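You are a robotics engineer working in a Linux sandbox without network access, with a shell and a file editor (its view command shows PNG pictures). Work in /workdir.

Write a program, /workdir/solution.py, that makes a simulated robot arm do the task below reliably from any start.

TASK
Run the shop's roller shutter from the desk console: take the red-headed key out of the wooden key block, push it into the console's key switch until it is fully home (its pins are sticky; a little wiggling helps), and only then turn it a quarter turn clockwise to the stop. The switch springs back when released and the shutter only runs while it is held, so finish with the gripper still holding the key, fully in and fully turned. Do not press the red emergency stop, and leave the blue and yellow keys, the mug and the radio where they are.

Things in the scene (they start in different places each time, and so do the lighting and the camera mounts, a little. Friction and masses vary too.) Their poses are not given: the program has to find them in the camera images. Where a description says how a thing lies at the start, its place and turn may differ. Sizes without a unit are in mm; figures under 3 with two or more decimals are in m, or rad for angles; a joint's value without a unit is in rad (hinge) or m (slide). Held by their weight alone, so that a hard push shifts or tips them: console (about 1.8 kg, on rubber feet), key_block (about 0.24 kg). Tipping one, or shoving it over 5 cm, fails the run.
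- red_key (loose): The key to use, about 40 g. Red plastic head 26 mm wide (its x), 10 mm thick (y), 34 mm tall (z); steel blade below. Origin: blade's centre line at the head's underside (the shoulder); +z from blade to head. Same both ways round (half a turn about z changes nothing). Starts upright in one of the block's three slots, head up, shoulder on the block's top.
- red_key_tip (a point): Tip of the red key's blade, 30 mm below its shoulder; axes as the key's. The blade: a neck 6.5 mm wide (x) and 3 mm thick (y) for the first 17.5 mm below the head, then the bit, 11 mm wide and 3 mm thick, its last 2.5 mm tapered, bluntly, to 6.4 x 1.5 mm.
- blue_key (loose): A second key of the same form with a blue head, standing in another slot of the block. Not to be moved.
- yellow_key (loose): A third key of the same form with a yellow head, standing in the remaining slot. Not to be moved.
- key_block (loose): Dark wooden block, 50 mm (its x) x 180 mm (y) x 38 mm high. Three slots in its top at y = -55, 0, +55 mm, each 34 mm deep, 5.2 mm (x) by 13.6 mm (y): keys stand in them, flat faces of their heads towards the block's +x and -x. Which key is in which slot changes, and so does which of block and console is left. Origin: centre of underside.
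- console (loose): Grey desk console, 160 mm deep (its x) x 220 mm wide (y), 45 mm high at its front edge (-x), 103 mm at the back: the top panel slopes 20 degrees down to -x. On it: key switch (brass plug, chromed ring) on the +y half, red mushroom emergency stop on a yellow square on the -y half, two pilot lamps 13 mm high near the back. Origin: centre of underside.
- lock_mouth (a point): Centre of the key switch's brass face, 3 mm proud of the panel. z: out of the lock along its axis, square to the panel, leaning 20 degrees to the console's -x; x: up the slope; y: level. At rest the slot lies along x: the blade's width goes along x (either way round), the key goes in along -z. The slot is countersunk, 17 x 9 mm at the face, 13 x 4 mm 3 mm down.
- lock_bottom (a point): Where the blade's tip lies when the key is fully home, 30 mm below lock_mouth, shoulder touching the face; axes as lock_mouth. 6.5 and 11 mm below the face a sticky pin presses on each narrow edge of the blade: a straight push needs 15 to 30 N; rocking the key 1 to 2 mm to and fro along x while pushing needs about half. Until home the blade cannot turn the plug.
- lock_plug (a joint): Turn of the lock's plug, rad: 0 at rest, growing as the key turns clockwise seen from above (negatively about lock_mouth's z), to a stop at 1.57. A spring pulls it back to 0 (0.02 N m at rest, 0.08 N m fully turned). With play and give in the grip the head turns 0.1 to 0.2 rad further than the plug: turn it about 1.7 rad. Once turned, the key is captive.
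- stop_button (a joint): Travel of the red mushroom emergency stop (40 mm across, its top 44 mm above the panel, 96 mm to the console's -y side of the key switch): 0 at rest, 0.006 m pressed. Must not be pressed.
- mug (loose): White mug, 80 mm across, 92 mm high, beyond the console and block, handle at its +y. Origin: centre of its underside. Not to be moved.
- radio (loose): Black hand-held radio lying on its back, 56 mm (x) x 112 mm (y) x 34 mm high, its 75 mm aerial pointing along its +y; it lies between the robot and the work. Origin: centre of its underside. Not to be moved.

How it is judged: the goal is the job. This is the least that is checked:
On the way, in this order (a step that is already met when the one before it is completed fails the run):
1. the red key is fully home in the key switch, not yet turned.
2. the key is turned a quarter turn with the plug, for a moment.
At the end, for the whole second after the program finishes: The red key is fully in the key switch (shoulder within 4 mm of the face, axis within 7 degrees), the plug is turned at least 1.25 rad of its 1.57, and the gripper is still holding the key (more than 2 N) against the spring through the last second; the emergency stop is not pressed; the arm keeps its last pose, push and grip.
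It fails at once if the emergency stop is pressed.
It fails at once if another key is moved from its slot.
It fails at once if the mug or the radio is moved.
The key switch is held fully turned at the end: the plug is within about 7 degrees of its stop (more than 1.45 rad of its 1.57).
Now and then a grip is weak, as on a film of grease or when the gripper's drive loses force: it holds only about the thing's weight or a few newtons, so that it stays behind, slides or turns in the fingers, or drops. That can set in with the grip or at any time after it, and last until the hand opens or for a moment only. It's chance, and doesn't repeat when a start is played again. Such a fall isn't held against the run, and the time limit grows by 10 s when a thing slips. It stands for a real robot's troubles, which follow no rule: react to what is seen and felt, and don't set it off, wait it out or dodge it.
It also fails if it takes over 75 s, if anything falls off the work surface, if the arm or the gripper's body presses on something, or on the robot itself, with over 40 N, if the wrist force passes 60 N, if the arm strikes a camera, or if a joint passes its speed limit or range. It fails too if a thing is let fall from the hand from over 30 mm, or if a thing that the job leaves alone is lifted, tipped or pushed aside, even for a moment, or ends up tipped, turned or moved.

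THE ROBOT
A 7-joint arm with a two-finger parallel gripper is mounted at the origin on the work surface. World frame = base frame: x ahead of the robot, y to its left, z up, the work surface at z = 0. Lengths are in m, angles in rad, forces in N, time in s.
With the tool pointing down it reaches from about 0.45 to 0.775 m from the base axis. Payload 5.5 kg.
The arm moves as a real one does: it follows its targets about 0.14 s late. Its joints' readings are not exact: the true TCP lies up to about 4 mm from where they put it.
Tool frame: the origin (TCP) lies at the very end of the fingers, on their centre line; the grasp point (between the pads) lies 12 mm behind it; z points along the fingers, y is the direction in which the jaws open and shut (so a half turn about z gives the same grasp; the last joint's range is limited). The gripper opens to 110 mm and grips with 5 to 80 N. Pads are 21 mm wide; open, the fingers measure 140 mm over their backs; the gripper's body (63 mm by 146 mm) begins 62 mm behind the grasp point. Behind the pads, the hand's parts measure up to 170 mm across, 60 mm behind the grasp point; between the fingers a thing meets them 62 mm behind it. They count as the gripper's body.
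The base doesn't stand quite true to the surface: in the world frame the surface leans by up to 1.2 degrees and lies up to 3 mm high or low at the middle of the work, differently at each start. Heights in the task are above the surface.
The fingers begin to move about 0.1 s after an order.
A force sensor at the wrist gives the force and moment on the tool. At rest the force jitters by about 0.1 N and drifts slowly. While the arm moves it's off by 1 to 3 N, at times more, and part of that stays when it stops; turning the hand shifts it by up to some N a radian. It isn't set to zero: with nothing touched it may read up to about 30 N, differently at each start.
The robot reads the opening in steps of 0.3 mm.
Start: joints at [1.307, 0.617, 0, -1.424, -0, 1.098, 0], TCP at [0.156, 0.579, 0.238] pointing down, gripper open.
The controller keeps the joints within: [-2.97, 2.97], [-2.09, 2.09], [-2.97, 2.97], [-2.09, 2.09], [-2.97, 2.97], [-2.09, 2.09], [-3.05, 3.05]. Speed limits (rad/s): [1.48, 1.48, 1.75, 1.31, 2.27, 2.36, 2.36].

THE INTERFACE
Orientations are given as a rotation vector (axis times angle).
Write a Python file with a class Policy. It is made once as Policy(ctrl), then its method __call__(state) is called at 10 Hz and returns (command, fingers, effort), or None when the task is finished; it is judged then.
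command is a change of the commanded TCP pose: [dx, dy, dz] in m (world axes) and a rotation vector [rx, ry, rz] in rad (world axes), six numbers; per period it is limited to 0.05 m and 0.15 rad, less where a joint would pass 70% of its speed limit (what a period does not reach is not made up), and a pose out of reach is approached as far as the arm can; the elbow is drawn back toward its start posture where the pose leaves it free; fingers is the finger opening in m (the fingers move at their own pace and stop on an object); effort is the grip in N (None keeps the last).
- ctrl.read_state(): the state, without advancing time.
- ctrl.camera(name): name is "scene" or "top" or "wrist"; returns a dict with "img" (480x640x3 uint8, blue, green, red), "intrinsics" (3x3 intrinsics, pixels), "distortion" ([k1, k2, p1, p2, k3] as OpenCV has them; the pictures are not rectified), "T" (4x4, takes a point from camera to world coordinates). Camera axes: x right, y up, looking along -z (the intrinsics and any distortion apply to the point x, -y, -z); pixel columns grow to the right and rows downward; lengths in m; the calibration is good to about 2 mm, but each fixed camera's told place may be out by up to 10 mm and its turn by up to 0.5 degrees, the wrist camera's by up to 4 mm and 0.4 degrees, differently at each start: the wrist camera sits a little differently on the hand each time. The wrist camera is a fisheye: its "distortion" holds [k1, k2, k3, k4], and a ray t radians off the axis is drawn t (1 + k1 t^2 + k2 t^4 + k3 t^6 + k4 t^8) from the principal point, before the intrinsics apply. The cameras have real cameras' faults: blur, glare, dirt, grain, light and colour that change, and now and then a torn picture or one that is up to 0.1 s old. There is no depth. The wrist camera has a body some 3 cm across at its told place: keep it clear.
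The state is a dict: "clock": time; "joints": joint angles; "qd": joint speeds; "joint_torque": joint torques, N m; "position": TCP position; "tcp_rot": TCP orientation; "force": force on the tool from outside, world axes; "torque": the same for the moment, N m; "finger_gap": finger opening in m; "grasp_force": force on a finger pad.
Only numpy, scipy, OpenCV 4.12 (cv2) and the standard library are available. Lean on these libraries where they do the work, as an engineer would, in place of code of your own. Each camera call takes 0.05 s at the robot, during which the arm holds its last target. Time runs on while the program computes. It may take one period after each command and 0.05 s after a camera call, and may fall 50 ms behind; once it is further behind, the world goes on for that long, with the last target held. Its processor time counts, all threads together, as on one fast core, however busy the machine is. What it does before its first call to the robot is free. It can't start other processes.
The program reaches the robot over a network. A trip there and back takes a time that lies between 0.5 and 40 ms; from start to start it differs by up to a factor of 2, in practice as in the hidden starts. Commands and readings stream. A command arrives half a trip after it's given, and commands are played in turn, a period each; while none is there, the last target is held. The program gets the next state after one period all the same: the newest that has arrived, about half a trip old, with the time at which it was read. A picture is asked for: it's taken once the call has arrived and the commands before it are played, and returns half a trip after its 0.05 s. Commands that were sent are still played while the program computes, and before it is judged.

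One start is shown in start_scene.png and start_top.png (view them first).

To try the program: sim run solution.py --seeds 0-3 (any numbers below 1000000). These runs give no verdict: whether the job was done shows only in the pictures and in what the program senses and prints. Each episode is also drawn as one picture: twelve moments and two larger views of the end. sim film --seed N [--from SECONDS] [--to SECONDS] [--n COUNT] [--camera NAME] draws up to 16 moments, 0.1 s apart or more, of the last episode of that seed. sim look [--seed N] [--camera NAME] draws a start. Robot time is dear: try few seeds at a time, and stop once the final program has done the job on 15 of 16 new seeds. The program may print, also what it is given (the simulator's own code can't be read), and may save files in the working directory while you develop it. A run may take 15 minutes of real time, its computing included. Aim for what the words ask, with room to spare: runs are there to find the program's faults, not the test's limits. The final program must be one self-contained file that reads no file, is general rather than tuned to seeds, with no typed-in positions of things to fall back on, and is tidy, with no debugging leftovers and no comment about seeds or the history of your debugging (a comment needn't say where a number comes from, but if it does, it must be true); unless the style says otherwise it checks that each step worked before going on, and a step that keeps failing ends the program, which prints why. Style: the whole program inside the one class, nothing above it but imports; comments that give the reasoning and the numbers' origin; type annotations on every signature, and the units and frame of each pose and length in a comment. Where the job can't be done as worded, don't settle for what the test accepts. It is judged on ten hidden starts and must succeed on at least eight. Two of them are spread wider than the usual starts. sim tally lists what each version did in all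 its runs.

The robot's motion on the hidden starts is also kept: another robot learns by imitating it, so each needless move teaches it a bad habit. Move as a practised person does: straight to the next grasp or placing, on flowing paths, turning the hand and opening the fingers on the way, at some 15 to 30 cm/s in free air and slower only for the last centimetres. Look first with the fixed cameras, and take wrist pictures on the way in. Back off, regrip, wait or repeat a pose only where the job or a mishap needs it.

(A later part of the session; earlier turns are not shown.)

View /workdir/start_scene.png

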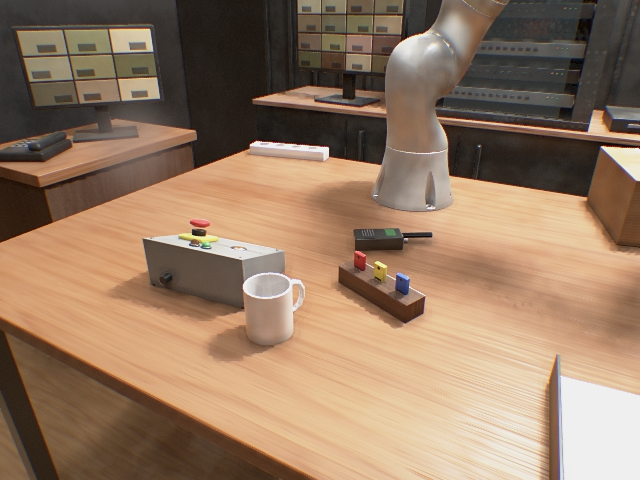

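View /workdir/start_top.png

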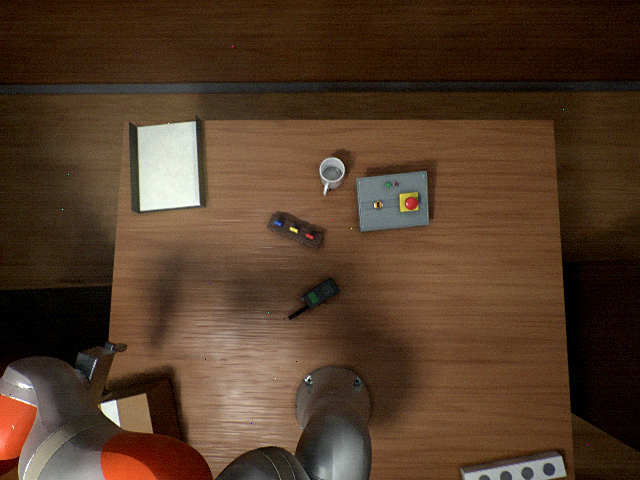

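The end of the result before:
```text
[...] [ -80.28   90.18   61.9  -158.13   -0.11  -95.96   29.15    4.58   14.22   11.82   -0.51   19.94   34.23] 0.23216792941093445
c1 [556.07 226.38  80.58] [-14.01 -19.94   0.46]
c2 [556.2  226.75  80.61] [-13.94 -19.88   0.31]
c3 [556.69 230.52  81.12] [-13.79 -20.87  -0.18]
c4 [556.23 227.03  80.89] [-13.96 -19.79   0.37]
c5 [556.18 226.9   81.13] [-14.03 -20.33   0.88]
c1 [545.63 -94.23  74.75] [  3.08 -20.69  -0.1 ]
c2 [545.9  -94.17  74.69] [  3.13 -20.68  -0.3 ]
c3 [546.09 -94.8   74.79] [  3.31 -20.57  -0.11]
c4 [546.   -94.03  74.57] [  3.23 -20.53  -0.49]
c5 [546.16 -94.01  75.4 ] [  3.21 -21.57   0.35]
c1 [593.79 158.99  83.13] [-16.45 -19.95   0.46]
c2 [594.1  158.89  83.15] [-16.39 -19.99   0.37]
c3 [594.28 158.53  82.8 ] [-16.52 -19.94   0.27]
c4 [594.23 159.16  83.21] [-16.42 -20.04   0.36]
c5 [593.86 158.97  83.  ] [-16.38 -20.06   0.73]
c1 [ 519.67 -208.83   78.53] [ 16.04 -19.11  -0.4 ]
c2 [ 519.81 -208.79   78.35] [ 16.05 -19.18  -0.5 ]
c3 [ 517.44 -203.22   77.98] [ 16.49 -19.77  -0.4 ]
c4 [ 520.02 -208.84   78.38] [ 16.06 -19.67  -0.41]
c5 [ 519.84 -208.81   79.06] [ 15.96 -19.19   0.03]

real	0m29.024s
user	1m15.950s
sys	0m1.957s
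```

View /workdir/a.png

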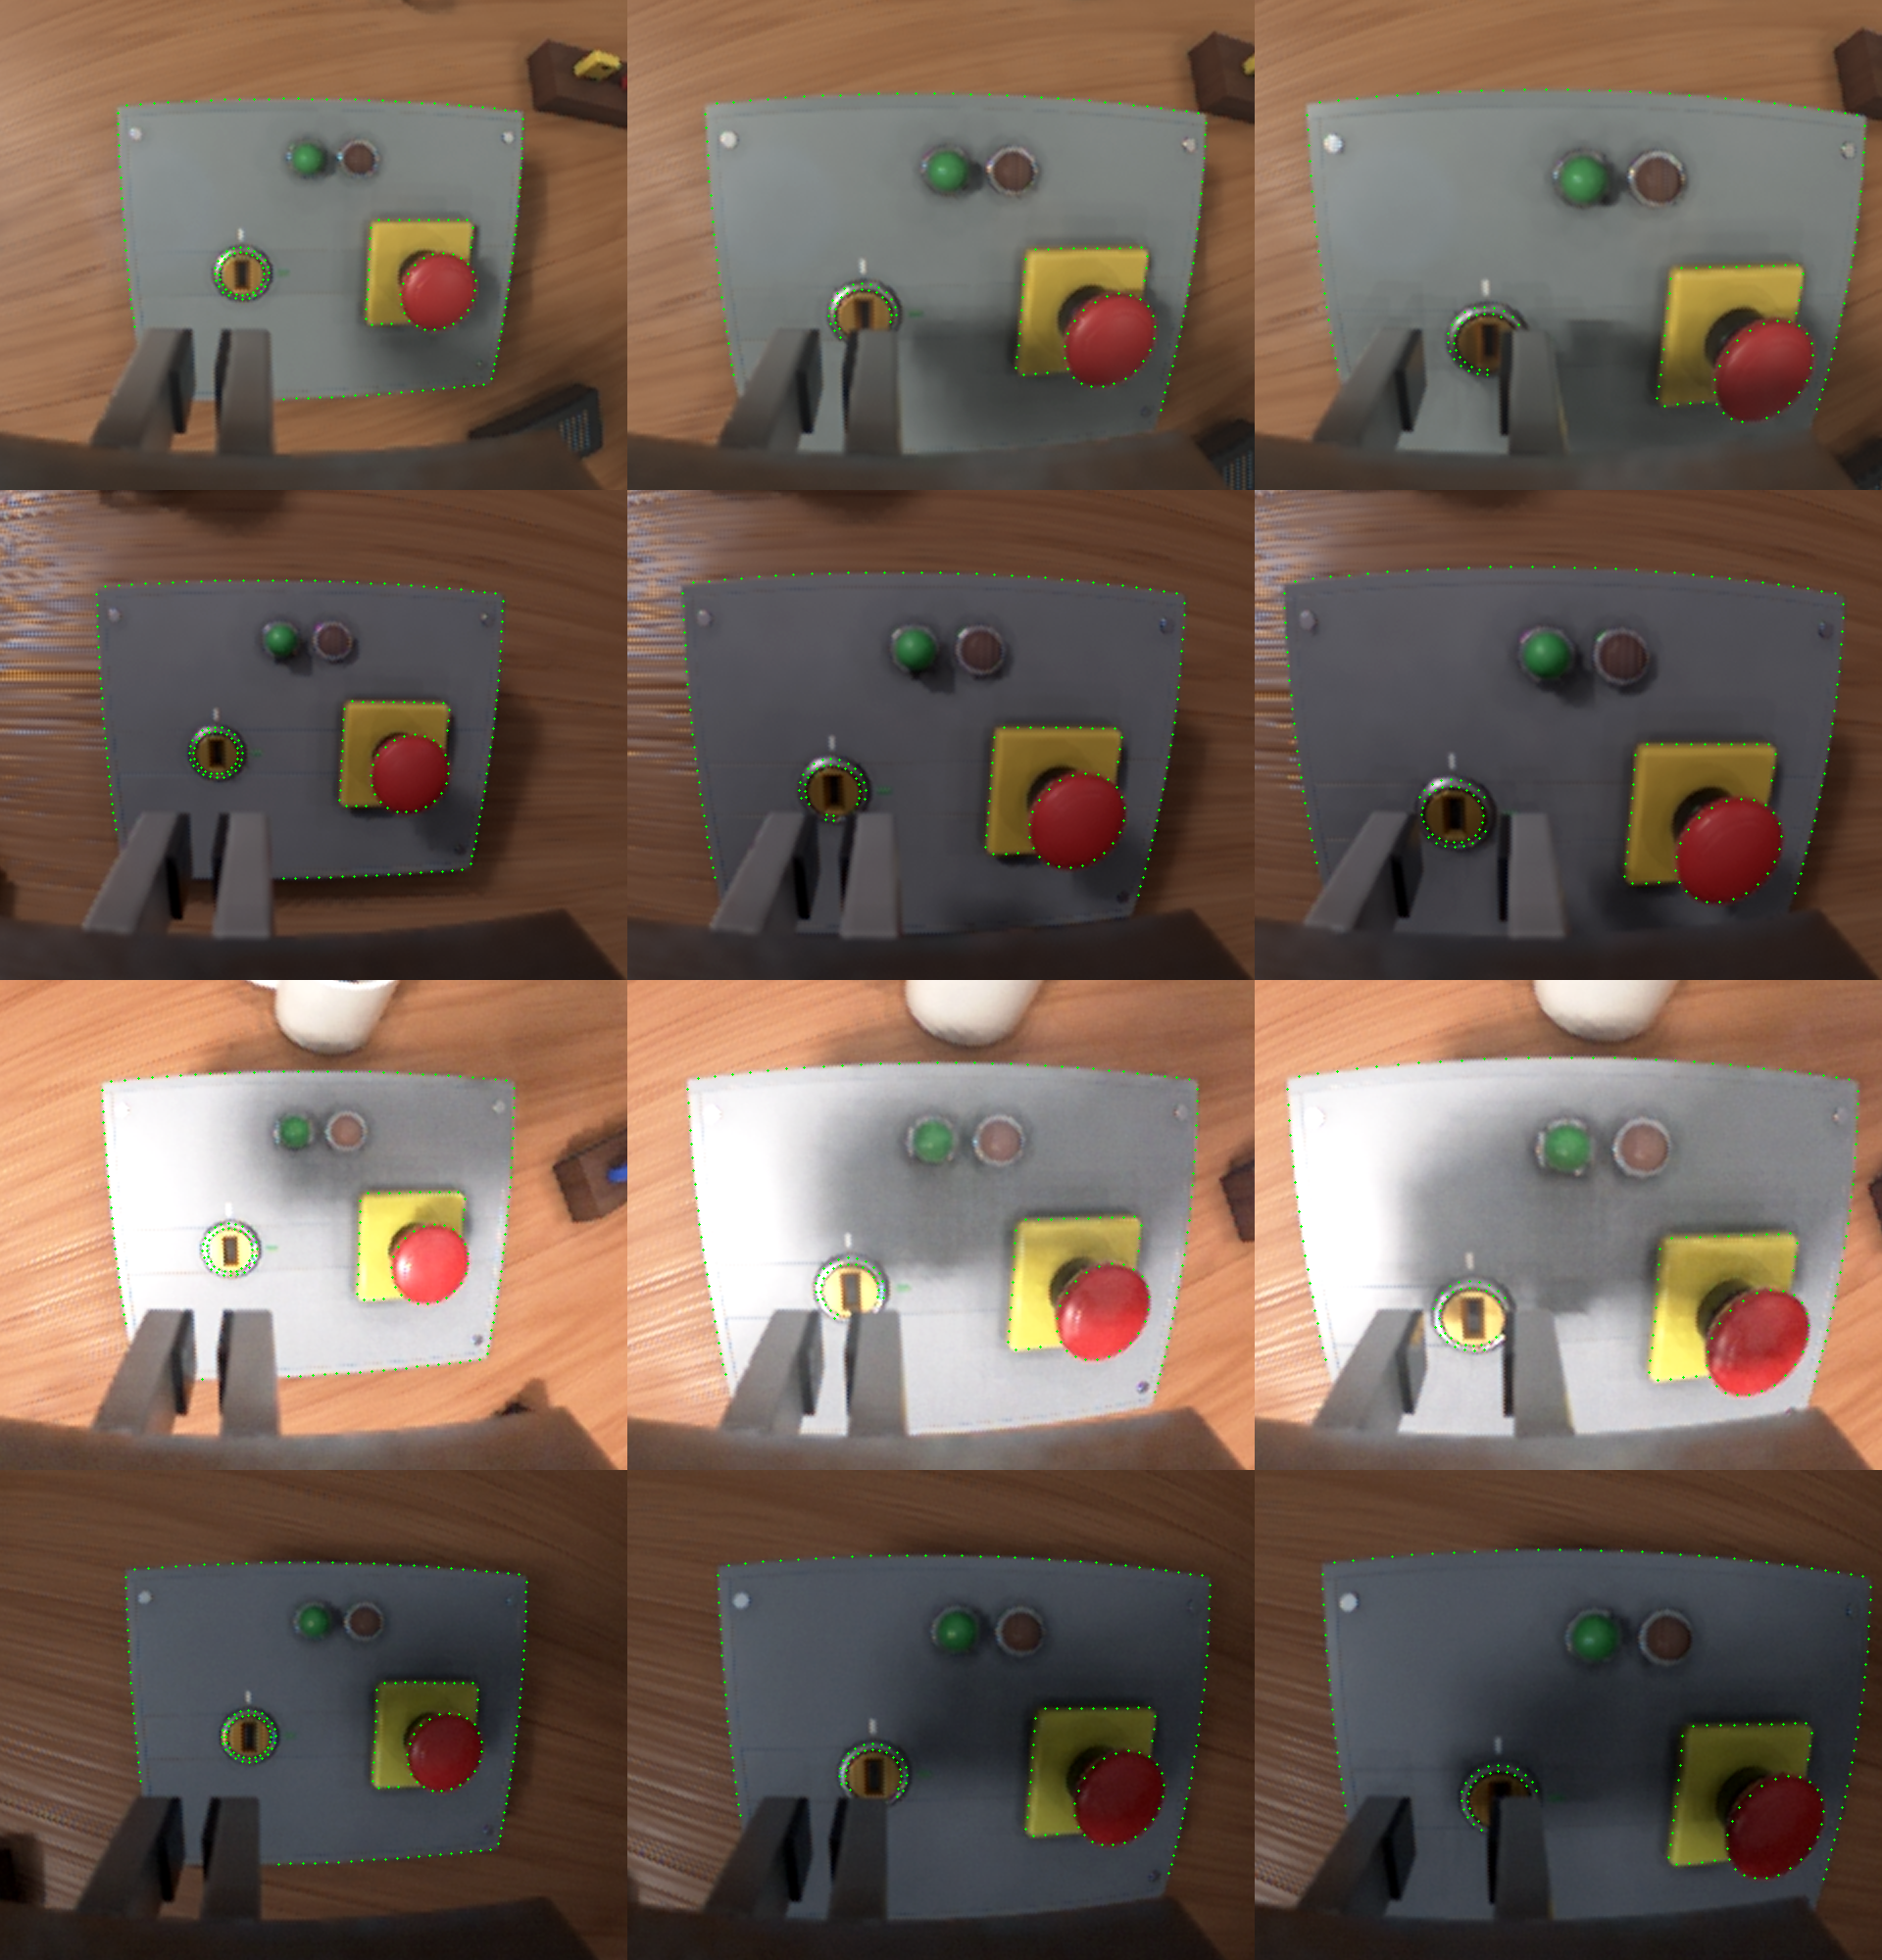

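```bash
cd /workdir; cat > solution.py <<'E'
import itertools
from typing import Any, Callable, Generator, Optional, Sequence

import cv2
import numpy as np
from scipy.interpolate import BSpline
from scipy.spatial.transform import Rotation


class Policy:
    """Take the red key from its block, push it home in the key switch, turn it and hold it.

    Lengths are in m, angles in rad, forces in N. A pose is a 4x4 matrix; unless a comment
    names another frame it takes the thing's own coordinates to the world's.
    """

    class Failure(Exception):
        """A step that keeps failing; ends the program."""

    Command = tuple[np.ndarray, float, float]
    Steps = Generator[Command, None, Any]
    View = dict[str, Any]
    Box = tuple[Sequence[float], Sequence[float]]
    Mark = tuple[str, np.ndarray, float]

    PERIOD = 0.1
    SLOPE = np.radians(20)
    BLADE = 0.030
    HEAD = ((-0.013, -0.005, 0.0), (0.013, 0.005, 0.034))
    SLOTS = (-0.055, 0.0, 0.055)
    BLOCK_TOP = 0.038
    GRIP_HEIGHT = 0.021
    OPENING = 0.044
    EFFORT = 60.0
    TURN = 1.7
    SPEED = 0.28
    ACCEL = 0.6
    LEVER = 0.22
    JOINT_SPEED = np.array([1.48, 1.48, 1.75, 1.31, 2.27, 2.36, 2.36])
    SHOULDER = np.array([0.0, 0.0, 0.36])
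    WRIST = np.array([0.0, 0.0, -0.2835])
    REACH = (0.419, 0.80)

    def __init__(self, ctrl: Any) -> None:
        cv2.setNumThreads(1)
        self.ctrl = ctrl
        self.state = ctrl.read_state()
        self.target = self._hand()
        self.fingers = self.OPENING
        self.speed = 0.0
        self.bias = np.zeros(6)
        self.mount = np.eye(4)
        self.told_mount = np.eye(4)
        self.hand_views: list[Policy.View] = []
        self.block = np.eye(4)
        self.lock = np.eye(4)
        self.grip = np.eye(4)
        self.order: tuple[str, ...] = ()
        self.script = self._job()

    def __call__(self, state: dict[str, Any]) -> Optional[Command]:
        self.state = state
        try:
            return next(self.script, None)
        except self.Failure as why:
            print(f"Stopped: {why}")
            return None

    # ------------------------------------------------------------------ geometry

    @staticmethod
    def _pose(shift: Sequence[float] = (0, 0, 0), turn: Sequence[float] = (0, 0, 0)) -> np.ndarray:
        pose = np.eye(4)
        pose[:3, :3] = cv2.Rodrigues(np.array(turn, float))[0]
        pose[:3, 3] = shift
        return pose

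    @staticmethod
    def _apply(pose: np.ndarray, points: Any) -> np.ndarray:
        return np.asarray(points) @ pose[:3, :3].T + pose[:3, 3]

    @staticmethod
    def _change(a: np.ndarray, b: np.ndarray) -> np.ndarray:
        return np.r_[b[:3, 3] - a[:3, 3], Rotation.from_matrix(b[:3, :3] @ a[:3, :3].T).as_rotvec()]

    def _moved(self, pose: np.ndarray, change: np.ndarray) -> np.ndarray:
        moved = self._pose(turn=change[3:]) @ pose
        moved[:3, 3] = pose[:3, 3] + change[:3]
        return moved

    def _hand(self) -> np.ndarray:
        return self._pose(self.state["position"], self.state["tcp_rot"])

    def _grasp(self, lean: float, side: float = 0.0) -> np.ndarray:
        return (self._pose((0, 0, self.GRIP_HEIGHT), (0, 0, side))
                @ self._pose(turn=(0, lean, 0)) @ np.diag([-1.0, 1, -1, 1]) @ self._pose((0, 0, 0.012)))

    def _lock_on_console(self) -> np.ndarray:
        return self._pose((0, 0, 0.074), (0, -self.SLOPE, 0)) @ self._pose((-0.005, 0.048, 0.003))

    def _key_in_block(self, way: int) -> np.ndarray:
        slot = self.SLOTS[self.order.index("red")]
        return self.block @ self._pose((0, slot, self.BLOCK_TOP), (0, 0, way * np.pi / 2))

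    # ------------------------------------------------------------------ pictures

    def _picture(self, name: str) -> View:
        view = dict(self.ctrl.camera(name))
        if name == "wrist":
            view["hand"] = view["T"] @ np.linalg.inv(self.told_mount)
            view["gap"] = self.state["finger_gap"]
            view["smooth"] = cv2.GaussianBlur(np.sqrt(view["img"].astype(np.float32) + 8), (0, 0), 0.8)
        return view

    @staticmethod
    def _project(view: View, camera: np.ndarray, points: np.ndarray) -> np.ndarray:
        x, y, z = np.moveaxis((points - camera[:3, 3]) @ camera[:3, :3] * [1, -1, -1], -1, 0)
        k, matrix = view["distortion"], view["intrinsics"]
        radius = np.hypot(x, y) + 1e-12
        if len(k) == 4:
            angle = np.arctan2(radius, z)
            scale = angle * np.polyval([*k[::-1], 1], angle ** 2) / radius
        else:
            scale = np.polyval([k[4], k[1], k[0], 1], (radius / z) ** 2) / z
        return np.stack([x * scale * matrix[0, 0] + matrix[0, 2], y * scale * matrix[1, 1] + matrix[1, 2]], -1)

    @staticmethod
    def _colours(image: np.ndarray) -> dict[str, np.ndarray]:
        b, g, r = cv2.split(cv2.GaussianBlur(cv2.medianBlur(image, 3).astype(np.float32), (0, 0), 1.0))
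        level = np.maximum(np.maximum(r, g), b) + 50
        maps = {"red": (r - g - 1.5 * np.maximum(g - b, 0)) / level,
                "yellow": (g - b - 1.5 * np.abs(r - g)) / level,
                "blue": (b - 0.5 * np.maximum(r, g) - 0.5 * r) / level}
        spots = {name: cv2.morphologyEx(np.maximum(value, 0), cv2.MORPH_TOPHAT, np.ones((71, 71), np.uint8))
                 for name, value in maps.items()}
        return {**spots, "grey": maps["blue"]}

    def _search(self, views: list[View], guesses: list[tuple[float, list[Mark]]], centre: np.ndarray,
                half: Sequence[float], cell: float) -> tuple[np.ndarray, int, float]:
        nx, ny = (round(h / cell) for h in half)
        rim = round(max(np.hypot(*p[:2]) for _, p, _ in guesses[0][1]) / cell) + 1
        x, y = np.meshgrid(centre[0] + cell * np.arange(-nx - rim, nx + rim + 1),
                           centre[1] + cell * np.arange(-ny - rim, ny + rim + 1), indexing="ij")
        layers: dict[tuple[str, float], np.ndarray] = {}
        best = (np.eye(4), 0, -np.inf)
        for index, (yaw, marks) in enumerate(guesses):
            cos, sin = np.cos(yaw), np.sin(yaw)
            score = np.zeros((2 * nx + 1, 2 * ny + 1), np.float32)
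            for colour, (px, py, pz), weight in marks:
                layer = (colour, round(pz / 0.008) * 0.008)
                if layer not in layers:
                    plane = np.dstack([x, y, np.full_like(x, centre[2] + layer[1])])
                    layers[layer] = sum(
                        cv2.remap(v["colours"][colour], self._project(v, v["T"], plane).astype(np.float32),
                                  None, cv2.INTER_LINEAR) for v in views if colour in v["colours"])
                i, j = rim + round((cos * px - sin * py) / cell), rim + round((sin * px + cos * py) / cell)
                score += weight * layers[layer][i:i + 2 * nx + 1, j:j + 2 * ny + 1]
            _, peak, _, (j, i) = cv2.minMaxLoc(score)
            if peak > best[2]:
                best = (self._pose((x[i + rim, 0], y[0, j + rim], centre[2]), (0, 0, yaw)), index, peak)
        return best

    def _search_block(self, views: list[View], yaws: np.ndarray, centre: np.ndarray,
                      half: Sequence[float], cell: float) -> float:
        orders = [self.order] if self.order else list(itertools.permutations(("red", "yellow", "blue")))
        guesses = [(yaw, [(colour, np.array([0, y, 0.064]), 1.0) for colour, y in zip(order, self.SLOTS)])
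                   for yaw in yaws for order in orders]
        self.block, index, score = self._search(views, guesses, centre, half, cell)
        self.order = orders[index % len(orders)]
        return score

    def _search_console(self, views: list[View], yaws: np.ndarray, centre: np.ndarray,
                        half: Sequence[float], cell: float) -> float:
        marks = [("red", (0.01 * a, -0.096 + 0.01 * b, 0.038), 0.25) for a in (-1, 1) for b in (-1, 1)]
        marks += [("yellow", (0.024 * a, -0.096 + 0.024 * b, 0.004), 0.25) for a in (-1, 1) for b in (-1, 1)]
        for sign, along, (out, weight) in itertools.product((-1, 1), (-0.8, -0.4, 0.4, 0.8),
                                                            ((-0.006, 0.15), (0.006, -0.15))):
            marks += [("grey", (0.005 + sign * (0.085 + out), -0.048 + along * 0.11, -0.003), weight),
                      ("grey", (0.005 + along * 0.085, -0.048 + sign * (0.11 + out), -0.003), weight)]
        lock = self._lock_on_console()
        marks = [(colour, self._apply(lock, point), weight) for colour, point, weight in marks]
        console, _, score = self._search(views, [(yaw, marks) for yaw in yaws], centre, half, cell)
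        self.lock = console @ lock
        return score

    @staticmethod
    def _line(a: Sequence[float], b: Sequence[float], count: int) -> np.ndarray:
        span = np.subtract(b, a)
        return np.c_[a + np.outer((np.arange(count) + 0.7) / (count + 0.4), span),
                     np.tile(span / np.linalg.norm(span), (count, 1))]

    @staticmethod
    def _circle(centre: Sequence[float], radius: float) -> np.ndarray:
        a = np.linspace(0, 2 * np.pi, 24, endpoint=False)
        return np.c_[centre + radius * np.c_[np.cos(a), np.sin(a), 0 * a], -np.sin(a), np.cos(a), 0 * a]

    def _rectangle(self, x: Sequence[float], y: Sequence[float], z: float, count: int) -> np.ndarray:
        corners = [(x[0], y[0], z), (x[1], y[0], z), (x[1], y[1], z), (x[0], y[1], z)]
        return np.vstack([self._line(corners[i - 1], corners[i], count) for i in range(4)])

    def _outline(self, box: Box, eye: np.ndarray, spacing: float) -> np.ndarray:
        facing = (eye < box[0], eye > box[1])
        edges = []
        for axis, s, t in itertools.product(range(3), (0, 1), (0, 1)):
            i, j = (axis + 1) % 3, (axis + 2) % 3
            if facing[s][i] != facing[t][j]:
                a, b = np.array(box)
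                a[i] = b[i] = box[s][i]
                a[j] = b[j] = box[t][j]
                edges.append(self._line(a, b, max(4, round((b - a)[axis] / spacing))))
        return np.vstack(edges)

    @staticmethod
    def _hidden(eye: np.ndarray, points: np.ndarray, boxes: list[Box]) -> np.ndarray:
        cuts = (np.array(boxes)[:, :, None] - eye) / (points - eye + 1e-12)
        return (cuts.min(1).max(2).clip(min=0) < cuts.max(1).min(2).clip(max=0.99)).any(0)

    def _unhidden(self, view: View, pose: np.ndarray, edges: np.ndarray, margin: float) -> np.ndarray:
        near, far, wide = view["gap"] / 2 - margin, view["gap"] / 2 + 0.015 + margin, 0.0105 + margin
        boxes = [((-0.025 - margin / 2, -0.074, -0.135), (0.03, 0.074, -0.077)),
                 ((-wide, near, -0.08), (wide, far, margin)), ((-wide, -far, -0.08), (wide, -near, margin))]
        points = self._apply(np.linalg.inv(view["hand"]) @ pose, edges[:, :3])
        return edges[~self._hidden(self.mount[:3, 3], points, boxes)]

    def _edge_offsets(self, view: View, camera: np.ndarray, edges: np.ndarray,
                      window: float) -> tuple[np.ndarray, np.ndarray, np.ndarray]:
        pixels = self._project(view, camera, edges[:, :3])
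        along = self._project(view, camera, edges[:, :3] + 1e-4 * edges[:, 3:]) - pixels
        along /= np.linalg.norm(along, axis=1, keepdims=True)
        normal = along[:, ::-1] * [1, -1]
        steps = 0.5 * np.arange(-int(4 * window) - 2, int(4 * window) + 3)
        scan = pixels[:, None] + steps[:, None] * normal[:, None]
        profile = sum(cv2.remap(view["smooth"], (scan + k * along[:, None]).astype(np.float32), None,
                                cv2.INTER_LINEAR, borderMode=cv2.BORDER_REPLICATE) for k in (-1.5, 0, 1.5)) / 3
        slope = np.linalg.norm(profile[:, 2:] - profile[:, :-2], axis=2)
        before, here, after, steps = slope[:, :-2], slope[:, 1:-1], slope[:, 2:], steps[2:-2]
        merit = (here >= np.maximum(before, after)) * here * np.exp(-0.5 * (steps / window) ** 2)
        pick = (np.arange(len(edges)), merit.argmax(1))
        a, b, c = before[pick], here[pick], after[pick]
        offset = steps[pick[1]] + 0.25 * np.clip((a - c) / (a - 2 * b + c - 1e-9), -1, 1)
        inside = (np.abs(pixels - [320, 240]) < [315, 235]).all(1)
        weight = inside * (merit[pick] > 0) * b ** 2 / (b ** 2 + 0.4 ** 2)
        point = (edges[:, :3] - camera[:3, 3])
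        motion = np.stack([((self._project(view, camera, edges[:, :3] + 1e-5 * axis) - pixels) * normal).sum(1)
                           for axis in np.eye(3)], 1) / 1e-5
        return np.c_[motion, np.cross(edges[:, :3], motion)], offset, weight

    def _fit(self, sights: list[tuple[View, np.ndarray, np.ndarray]], guess: np.ndarray,
             spread: Sequence[float], windows: Sequence[float]) -> tuple[np.ndarray, float]:
        prior, change = np.array(spread) ** -2.0, np.zeros(6)
        for window in windows:
            back = np.linalg.inv(guess @ self._pose(change[:3], change[3:]))
            rows = [self._edge_offsets(view, back @ camera, edges, window) for view, camera, edges in sights]
            jacobian, offset, weight = (np.concatenate(column) for column in zip(*rows))
            miss = offset
            for scale in (1.0, 0.4, 0.4, 0.4):
                weighted = jacobian.T * weight / (1 + (miss / (scale * window)) ** 2) / 2
                step = np.linalg.solve(weighted @ jacobian + np.diag(prior), weighted @ offset - prior * change)
                miss = offset - jacobian @ step
            change += step
        return guess @ self._pose(change[:3], change[3:]), float(np.mean(weight * (np.abs(miss) < 1)))

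    def _hand_edges(self, gap: float) -> np.ndarray:
        edges = [self._line((-0.0244, -0.0708, -0.0772), (-0.0244, 0.0708, -0.0772), 30)]
        for s in (-1, 1):
            pad, back = s * gap / 2, s * (gap / 2 + 0.0146)
            edges += [self._line((-0.0244, s * 0.0708, -0.0772), (-0.0244, s * 0.0711, -0.0972), 8),
                      self._line((-0.0102, pad, 0), (-0.0102, back, 0), 10),
                      self._line((-0.0102, back, 0), (-0.0102, back, -0.045), 12),
                      self._line((-0.0106, pad, 0), (0.0106, pad, 0), 8),
                      self._line((0.0106, pad, 0), (0.0106, pad, -0.025), 6)]
        return np.vstack(edges)

    def _calibrate(self, view: View) -> float:
        self.hand_views.append(view)
        back = np.linalg.inv(self.told_mount)
        sights = []
        for seen in self.hand_views:
            edges = self._hand_edges(seen["gap"])
            sights.append((seen, np.eye(4), np.c_[self._apply(back, edges[:, :3]), edges[:, 3:] @ back[:3, :3].T]))
        error, quality = self._fit(sights, np.eye(4), [0.002] * 3 + [0.0035] * 3, (10, 7, 5, 3, 2, 1.5))
        self.mount = self.told_mount @ np.linalg.inv(error)
        return quality

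    def _see_block(self, first: bool) -> float:
        view = self._picture("wrist")
        if first and len(self.hand_views) < 2:
            self._calibrate(view)
        view["T"] = view["hand"] @ self.mount
        if first:
            view["colours"] = self._colours(view["img"])
            yaw = np.arctan2(self.block[1, 0], self.block[0, 0])
            self._search_block([view], yaw + np.linspace(-0.12, 0.12, 13), self.block[:3, 3], (0.03, 0.03), 0.0015)
        eye = self._apply(np.linalg.inv(self.block), view["T"][:3, 3])
        heads = [((-0.0048, y - 0.0125, 0.0385), (0.0048, y + 0.0125, 0.0715)) for y in self.SLOTS]
        edges = np.vstack([self._outline(((-0.025, -0.09, 0), (0.025, 0.09, self.BLOCK_TOP)), eye, 0.004)]
                          + [self._outline(head, eye, 0.003) for head in heads])
        edges = self._unhidden(view, self.block, edges[~self._hidden(eye, edges[:, :3], heads)], 0.003)
        level = self._pose(self.block[:3, 3], (0, 0, np.arctan2(self.block[1, 0], self.block[0, 0])))
        block, quality = self._fit([(view, view["T"], edges)], level, [0.005] * 3 + [0.008, 0.008, 0.05],
                                   (6, 4, 3, 2, 1.5))
        if quality > 0.3:
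            self.block = block
        return quality

    def _see_lock(self, first: bool) -> float:
        view = self._picture("wrist")
        view["T"] = view["hand"] @ self.mount
        yaw = np.arctan2(-self.lock[0, 1], self.lock[1, 1])
        if first:
            view["colours"] = self._colours(view["img"])
            centre = (self.lock @ np.linalg.inv(self._lock_on_console()))[:3, 3]
            self._search_console([view], yaw + np.linspace(-0.12, 0.12, 9), centre, (0.03, 0.03), 0.002)
            yaw = np.arctan2(-self.lock[0, 1], self.lock[1, 1])
        eye = self._apply(np.linalg.inv(self.lock), view["T"][:3, 3])
        edges = np.vstack([self._rectangle((-0.0802, 0.0902), (-0.158, 0.062), -0.003, 30),
                           self._rectangle((-0.0292, 0.0292), (-0.1252, -0.0668), 0.0046, 12),
                           self._circle((0, 0, 0), 0.0118)])
        edges = edges[~self._hidden(eye, edges[:, :3], [((-0.02, -0.116, 0.028), (0.02, -0.076, 0.04))])]
        edges = self._unhidden(view, self.lock, np.vstack([edges, self._circle((0, -0.096, 0.0342), 0.02)]), 0.006)
        level = self._pose(self.lock[:3, 3], (0, 0, yaw)) @ self._pose(turn=(0, -self.SLOPE, 0))
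        lock, quality = self._fit([(view, view["T"], edges)], level, [0.008] * 3 + [0.01, 0.01, 0.05],
                                  (10, 7, 5, 3, 2, 1.5))
        if quality > 0.3:
            self.lock = lock
        return quality

    # ------------------------------------------------------------------ motion

    def _joint_share(self, change: np.ndarray) -> float:
        frame, columns = np.eye(4), []
        axes = np.array([(0, 0, 1), (0, 1, 0), (0, 0, 1), (0, -1, 0), (0, 0, 1), (0, 1, 0), (0, 0, 1)], float)
        for angle, link, axis in zip(self.state["joints"], (0, 0.36, 0, 0.42, 0, 0.4, 0), axes):
            frame = frame @ self._pose((0, 0, link), angle * axis)
            spin = frame[:3, :3] @ axis
            columns.append(np.r_[np.cross(spin, self.state["position"] - frame[:3, 3]), spin])
        rates = np.linalg.lstsq(np.transpose(columns), change, rcond=None)[0] / self.PERIOD
        return float(np.max(np.abs(rates) / self.JOINT_SPEED))

    def _step(self, goal: np.ndarray) -> Steps:
        change = self._change(self.target, goal)
        change /= max(1.0, self._joint_share(change) / 0.58, np.linalg.norm(change[3:]) / 0.14)
        self.target = self._moved(self.target, change)
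        yield change, self.fingers, self.EFFORT

    def _hold(self, periods: int) -> Steps:
        for _ in range(periods):
            yield from self._step(self.target)

    def _follow(self, path: list[np.ndarray], end_speed: float, slow_start: float = 0.0,
                check: Optional[Callable[[], bool]] = None) -> Steps:
        changes = np.array([self._change(a, b) for a, b in zip(path, path[1:])])
        lengths = np.hypot(np.linalg.norm(changes[:, :3], axis=1),
                           0.7 * self.LEVER * np.linalg.norm(changes[:, 3:], axis=1)) + 1e-9
        marks = np.r_[0, np.cumsum(lengths)]
        done = 0.0
        while done < marks[-1] - 1e-6:
            i = np.searchsorted(marks, done, "right") - 1
            share = self._joint_share(changes[i] / lengths[i] * self.PERIOD)
            left = max(marks[-1] - done - self.speed * self.PERIOD / 2, 0.0)
            self.speed = min(self.speed + self.ACCEL * self.PERIOD, 0.1 if done < slow_start else self.SPEED,
                             np.sqrt(max(end_speed, 0.02) ** 2 + 1.4 * self.ACCEL * left), 0.55 / share)
            done = min(done + self.speed * self.PERIOD, marks[-1])
            i = min(np.searchsorted(marks, done, "right") - 1, len(lengths) - 1)
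            yield from self._step(self._moved(path[i], changes[i] * (done - marks[i]) / lengths[i]))
            if check is not None and not check():
                self.speed = 0.0
                return False
        self.speed = end_speed
        return True

    def _curve(self, via: list[np.ndarray], goal: np.ndarray, straight: float = 0.0) -> list[np.ndarray]:
        corners = np.array([self.target[:3, 3], *via, goal[:3, 3]])
        degree = min(2, len(corners) - 1)
        knots = np.r_[[0] * degree, np.linspace(0, 1, len(corners) - degree + 1), [1] * degree]
        points = BSpline(knots, corners, degree)(np.linspace(0, 1, 60))
        run = np.r_[0, np.cumsum(np.linalg.norm(np.diff(points, axis=0), axis=1))]
        share = np.clip((run - straight) / max(0.93 * run[-1] - straight, 1e-6), 0, 1)
        turn = self._change(self.target, goal)[3:]
        return [self._moved(self.target, np.r_[point - corners[0], turn * (1 - np.cos(np.pi * s)) / 2])
                for point, s in zip(points, share)]

    def _close_in(self, goal: Callable[[], np.ndarray], axis: np.ndarray, see: Callable[[bool], float],
                  gate: float, end_speed: float, what: str) -> Steps:
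        looks, agreed, last, ticks = 0, False, None, 0
        while True:
            if not agreed and ticks % 3 == 0:
                good = see(last is None) > 0.3
                if good and last is not None:
                    shift = self._change(last, goal())[:3]
                    agreed = np.linalg.norm(np.cross(shift, axis)) < 0.0012 and abs(shift @ axis) < 0.003
                last = goal() if good else None
                looks += 1
                if looks > 12:
                    raise self.Failure(f"the wrist camera gives no steady fix on the {what}")
            ticks += 1
            change = self._change(self.target, goal())
            height = -change[:3] @ axis
            change[:3] += height * axis
            aside = np.linalg.norm(change[:3])
            if agreed and height < 1e-4 and aside < 3e-4:
                return
            left = height - (0.0 if agreed and aside < 0.003 else gate)
            speed = np.clip(np.sqrt(end_speed ** 2 + 0.3 * max(left, 0)), 0, 0.09)
            change *= min(0.7, 0.008 / max(aside, 1e-9))
            change[:3] -= axis * np.clip(left, 0, speed * self.PERIOD)
            yield from self._step(self._moved(self.target, change))

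    # ------------------------------------------------------------------ the job

    def _room(self, hand: np.ndarray) -> float:
        distance = np.linalg.norm(self._apply(hand, self.WRIST) - self.SHOULDER)
        return min(distance - self.REACH[0], self.REACH[1] - distance)

    def _lock_room(self, grip: np.ndarray, turns: Sequence[float]) -> float:
        return min(self._room(self.lock @ self._pose(turn=(0, 0, -turn)) @ grip) for turn in turns)

    def _survey(self) -> None:
        wrist = self._picture("wrist")
        self.told_mount = self.mount = np.linalg.inv(self._hand()) @ wrist["T"]
        self._calibrate(wrist)
        for _ in range(4):
            top, scene = self._picture("top"), self._picture("scene")
            top["colours"] = self._colours(top["img"])
            scene["colours"] = {name: cv2.dilate(value, np.ones((9, 9), np.uint8))
                                for name, value in self._colours(scene["img"]).items() if name != "grey"}
            self.order = ()
            area = (np.array([0.58, 0.0, 0.0]), (0.24, 0.48), 0.004)
            if min(self._search_block([top, scene], np.radians(np.arange(-68, 69, 4)), *area),
                   self._search_console([top, scene], np.radians(np.arange(-45, 46, 3)), *area)) > 0.6:
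                return
        raise self.Failure("the fixed cameras do not show the key block and the console")

    def _plan(self) -> tuple[float, int]:
        leans = np.radians(np.arange(0, 31, 2.5))
        lean = next((a for a in leans if self._lock_room(self._grasp(a), (0, 0.8, self.TURN)) > 0.008), None)
        if lean is None:
            lean = next((a for a in leans if self._lock_room(self._grasp(a), (0,)) > 0.012), leans[-1])
        rooms = {way: self._room(self._key_in_block(way) @ self._grasp(lean)) for way in (1, -1)}
        return lean, 1 if rooms[1] > min(0.008, rooms[-1]) else -1

    def _wrench(self) -> np.ndarray:
        return np.r_[self.state["force"], self.state["torque"]]

    def _job(self) -> Steps:
        self._survey()
        lean, way = self._plan()
        print("plan", np.degrees(lean), way, self.block[:2, 3], self.lock[:3, 3])
        self.grip = self._grasp(lean)
        up = np.array([0.0, 0.0, 1.0])
        grasp = lambda: self._key_in_block(way) @ self.grip
        gate = self._moved(grasp(), np.r_[0.09 * up, 0, 0, 0])
        a, b = self.target[:3, 3], gate[:3, 3]
        middle = (a + b) / 2
        middle[:2] *= (np.hypot(*a[:2]) + np.hypot(*b[:2])) / 2 / np.hypot(*middle[:2])
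        middle[2] = 0.22
        yield from self._follow(self._curve([middle, b + 0.06 * up], gate), 0.09)
        yield from self._close_in(grasp, up, self._see_block, 0.035, 0.02, "key block")
        self.speed = 0.0
        self.fingers = 0.0
        yield from self._hold(5)
        self._picture("wrist")
        axis = self.lock[:3, 2]
        mouth = lambda: self.lock @ self._pose((0, 0, self.BLADE + 0.005)) @ self.grip
        gate = self._moved(mouth(), np.r_[0.055 * axis, 0, 0, 0])
        a, b = self.target[:3, 3], gate[:3, 3]
        top = b + 0.045 * axis
        yield from self._follow(self._curve([a + 0.02 * up, a + 0.07 * up, np.r_[a[:2], top[2]], top], gate, 0.045), 0.08, 0.03)
        yield from self._close_in(mouth, axis, self._see_lock, 0.008, 0.02, "key switch")
        yield from self._hold(3)
        self.bias = self._wrench()
        self._picture("wrist")
        tip = np.array([0, 0, 0.005])
        for k in range(80):
            f = (self._wrench() - self.bias)[:3] @ self.lock[:3, :3]
            tip[:2] += np.clip(f[:2] * 1e-5, -3e-4, 3e-4)
            tip[2] -= 0.001 * np.clip((35 - f[2]) / 35, -1, 1)
            if tip[2] < -0.026 and f[2] > 15:
                break
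            yield from self._step(self.lock @ self._pose(tip + [0, 0, self.BLADE]) @ self.grip)
        yield from self._hold(4)
        self._picture("wrist")
        for turn in np.r_[np.arange(0.02, 0.2, 0.02), np.arange(0.2, 1.5, 0.06), np.arange(1.5, 1.76, 0.02)]:
            f = (self._wrench() - self.bias)[:3] @ self.lock[:3, :3]
            tip += np.clip((f - [0, 0, 6]) * 1e-5, -3e-4, 3e-4)
            yield from self._step(self.lock @ self._pose(tip + [0, 0, self.BLADE], (0, 0, -turn)) @ self.grip)
        yield from self._hold(4)
        self._picture("wrist")
E
cat > devtail.py <<'E'


import pickle as _pk, time as _tm
_Base = Policy
class Policy(_Base):
    def __init__(s, ctrl):
        s.log = []; s.pics = []; s.ident = None; s.notes=[]
        super().__init__(ctrl)
    def _picture(s, name):
        v = super()._picture(name)
        if name == 'top' and s.ident is None: s.ident = int(v['T'][0, 3] * 1e5); print('id', s.ident)
        s.pics.append(dict(name=name, t=s.state['clock'], img=v['img'], T=v['T'].copy(), intrinsics=v['intrinsics'], distortion=v['distortion'], hand=v.get('hand'), gap=v.get('gap'), mount=s.mount.copy(), lock=s.lock.copy(), block=s.block.copy(), grip=s.grip.copy(), order=s.order))
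        return v
    def _fit(s, sights, guess, spread, windows):
        r = super()._fit(sights, guess, spread, windows)
        s.pics[-1].setdefault('fits', []).append((sights[-1][1], sights[-1][2], guess, r))
        return r
    def __call__(s, st):
        t0 = _tm.process_time()
        r = super().__call__(st)
        g = s.script; names = []
        while g is not None and getattr(g, 'gi_frame', None) is not None: names.append(g.gi_code.co_name); g = g.gi_yieldfrom
        s.log.append(dict(st=st, target=s.target.copy(), lock=s.lock.copy(), grip=s.grip.copy(), bias=s.bias.copy(), fingers=s.fingers, where='/'.join(n for n in names[1:] if n != '_step'), cpu=_tm.process_time() - t0))
        if r is None: _pk.dump((s.log, s.pics), open(f'/workdir/d/r{s.ident}.pk', 'wb'))
        return r
E
cat > show.py <<'E'
import pickle,sys,numpy as np,cv2
from solution import Policy as P
from scipy.spatial.transform import Rotation as R
np.set_printoptions(precision=1,suppress=True,linewidth=200,floatmode='fixed',sign=' ')
log,pics=pickle.load(open(f'd/r{sys.argv[1]}.pk','rb'))
t0=float(sys.argv[2]) if len(sys.argv)>2 else 99;t1=float(sys.argv[3]) if len(sys.argv)>3 else 99
inv=np.linalg.inv
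for l in log:
    s=l['st']
    if not t0<=s['clock']<=t1: continue
    H=P._pose(s['position'],s['tcp_rot']);K=inv(l['lock'])@H@inv(l['grip']);Kc=inv(l['lock'])@l['target']@inv(l['grip'])
    w=np.r_[s['force'],s['torque']]-l['bias'];Rl=l['lock'][:3,:3]
    print('%.2f'%s['clock'],l['where'][-22:],'cmd',Kc[:3,3]*1e3,'at',K[:3,3]*1e3,'%.2f'%-R.from_matrix(K[:3,:3]).as_rotvec()[2],'F',w[:3]@Rl,'M',w[3:]@Rl*100,'g %.1f %.1f'%(s['finger_gap']*1e3,s['grasp_force']),'q4 %.2f'%s['joints'][3])
t=[]
for p in pics:
    if p['name']!='wrist': continue
    im=cv2.resize(p['img'],None,fx=2,fy=2,interpolation=cv2.INTER_CUBIC)
    for cam,e,g,(T,q) in p.get('fits',[]):
        print('t %.2f q %.2f'%(p['t'],q),T[:3,3]*1e3,R.from_matrix(T[:3,:3]).as_euler('ZYX',degrees=True))
        for u,v in P._project(p,inv(T)@cam,e[:,:3]): cv2.circle(im,(int(2*u+1),int(2*v+1)),1,(0,255,0),-1)
    im=im[280:760,400:880].copy();cv2.putText(im,'%.1f'%p['t'],(5,20),0,.7,(255,255,255),2);t.append(im)
t=t[-16:]
while len(t)%4:t.append(t[0]*0)
cv2.imwrite('a.png',np.vstack([np.hstack(t[i:i+4]) for i in range(0,len(t),4)]))
E
cat > go <<'E'
cat solution.py devtail.py > dev.py; sim run dev.py --seeds $1 | grep -v drawn
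E
chmod +x go; ./go 0-1
```

```text
seed 0: stopped at 14.22 s: the force at the wrist passed 60 N (14.22 s)
  peaks (forces smoothed over 0.04 s; joint_speed as a share of its limit): {'wrist_N': 61.32, 'joint_speed': 0.62}
  printed:
    id 40562
    plan 0.0 1 [ 0.564 -0.192] [0.60138847 0.15941969 0.07510898]
seed 1: stopped at 13.17 s: the force at the wrist passed 60 N (13.17 s, 0.05 s of it while the program computed)
  peaks (forces smoothed over 0.04 s; joint_speed as a share of its limit): {'wrist_N': 61.78, 'joint_speed': 0.48}
  printed:
    id 41968
    plan 0.0 1 [0.62 0.24] [ 0.51172284 -0.19611826  0.07510898]
2 run
```

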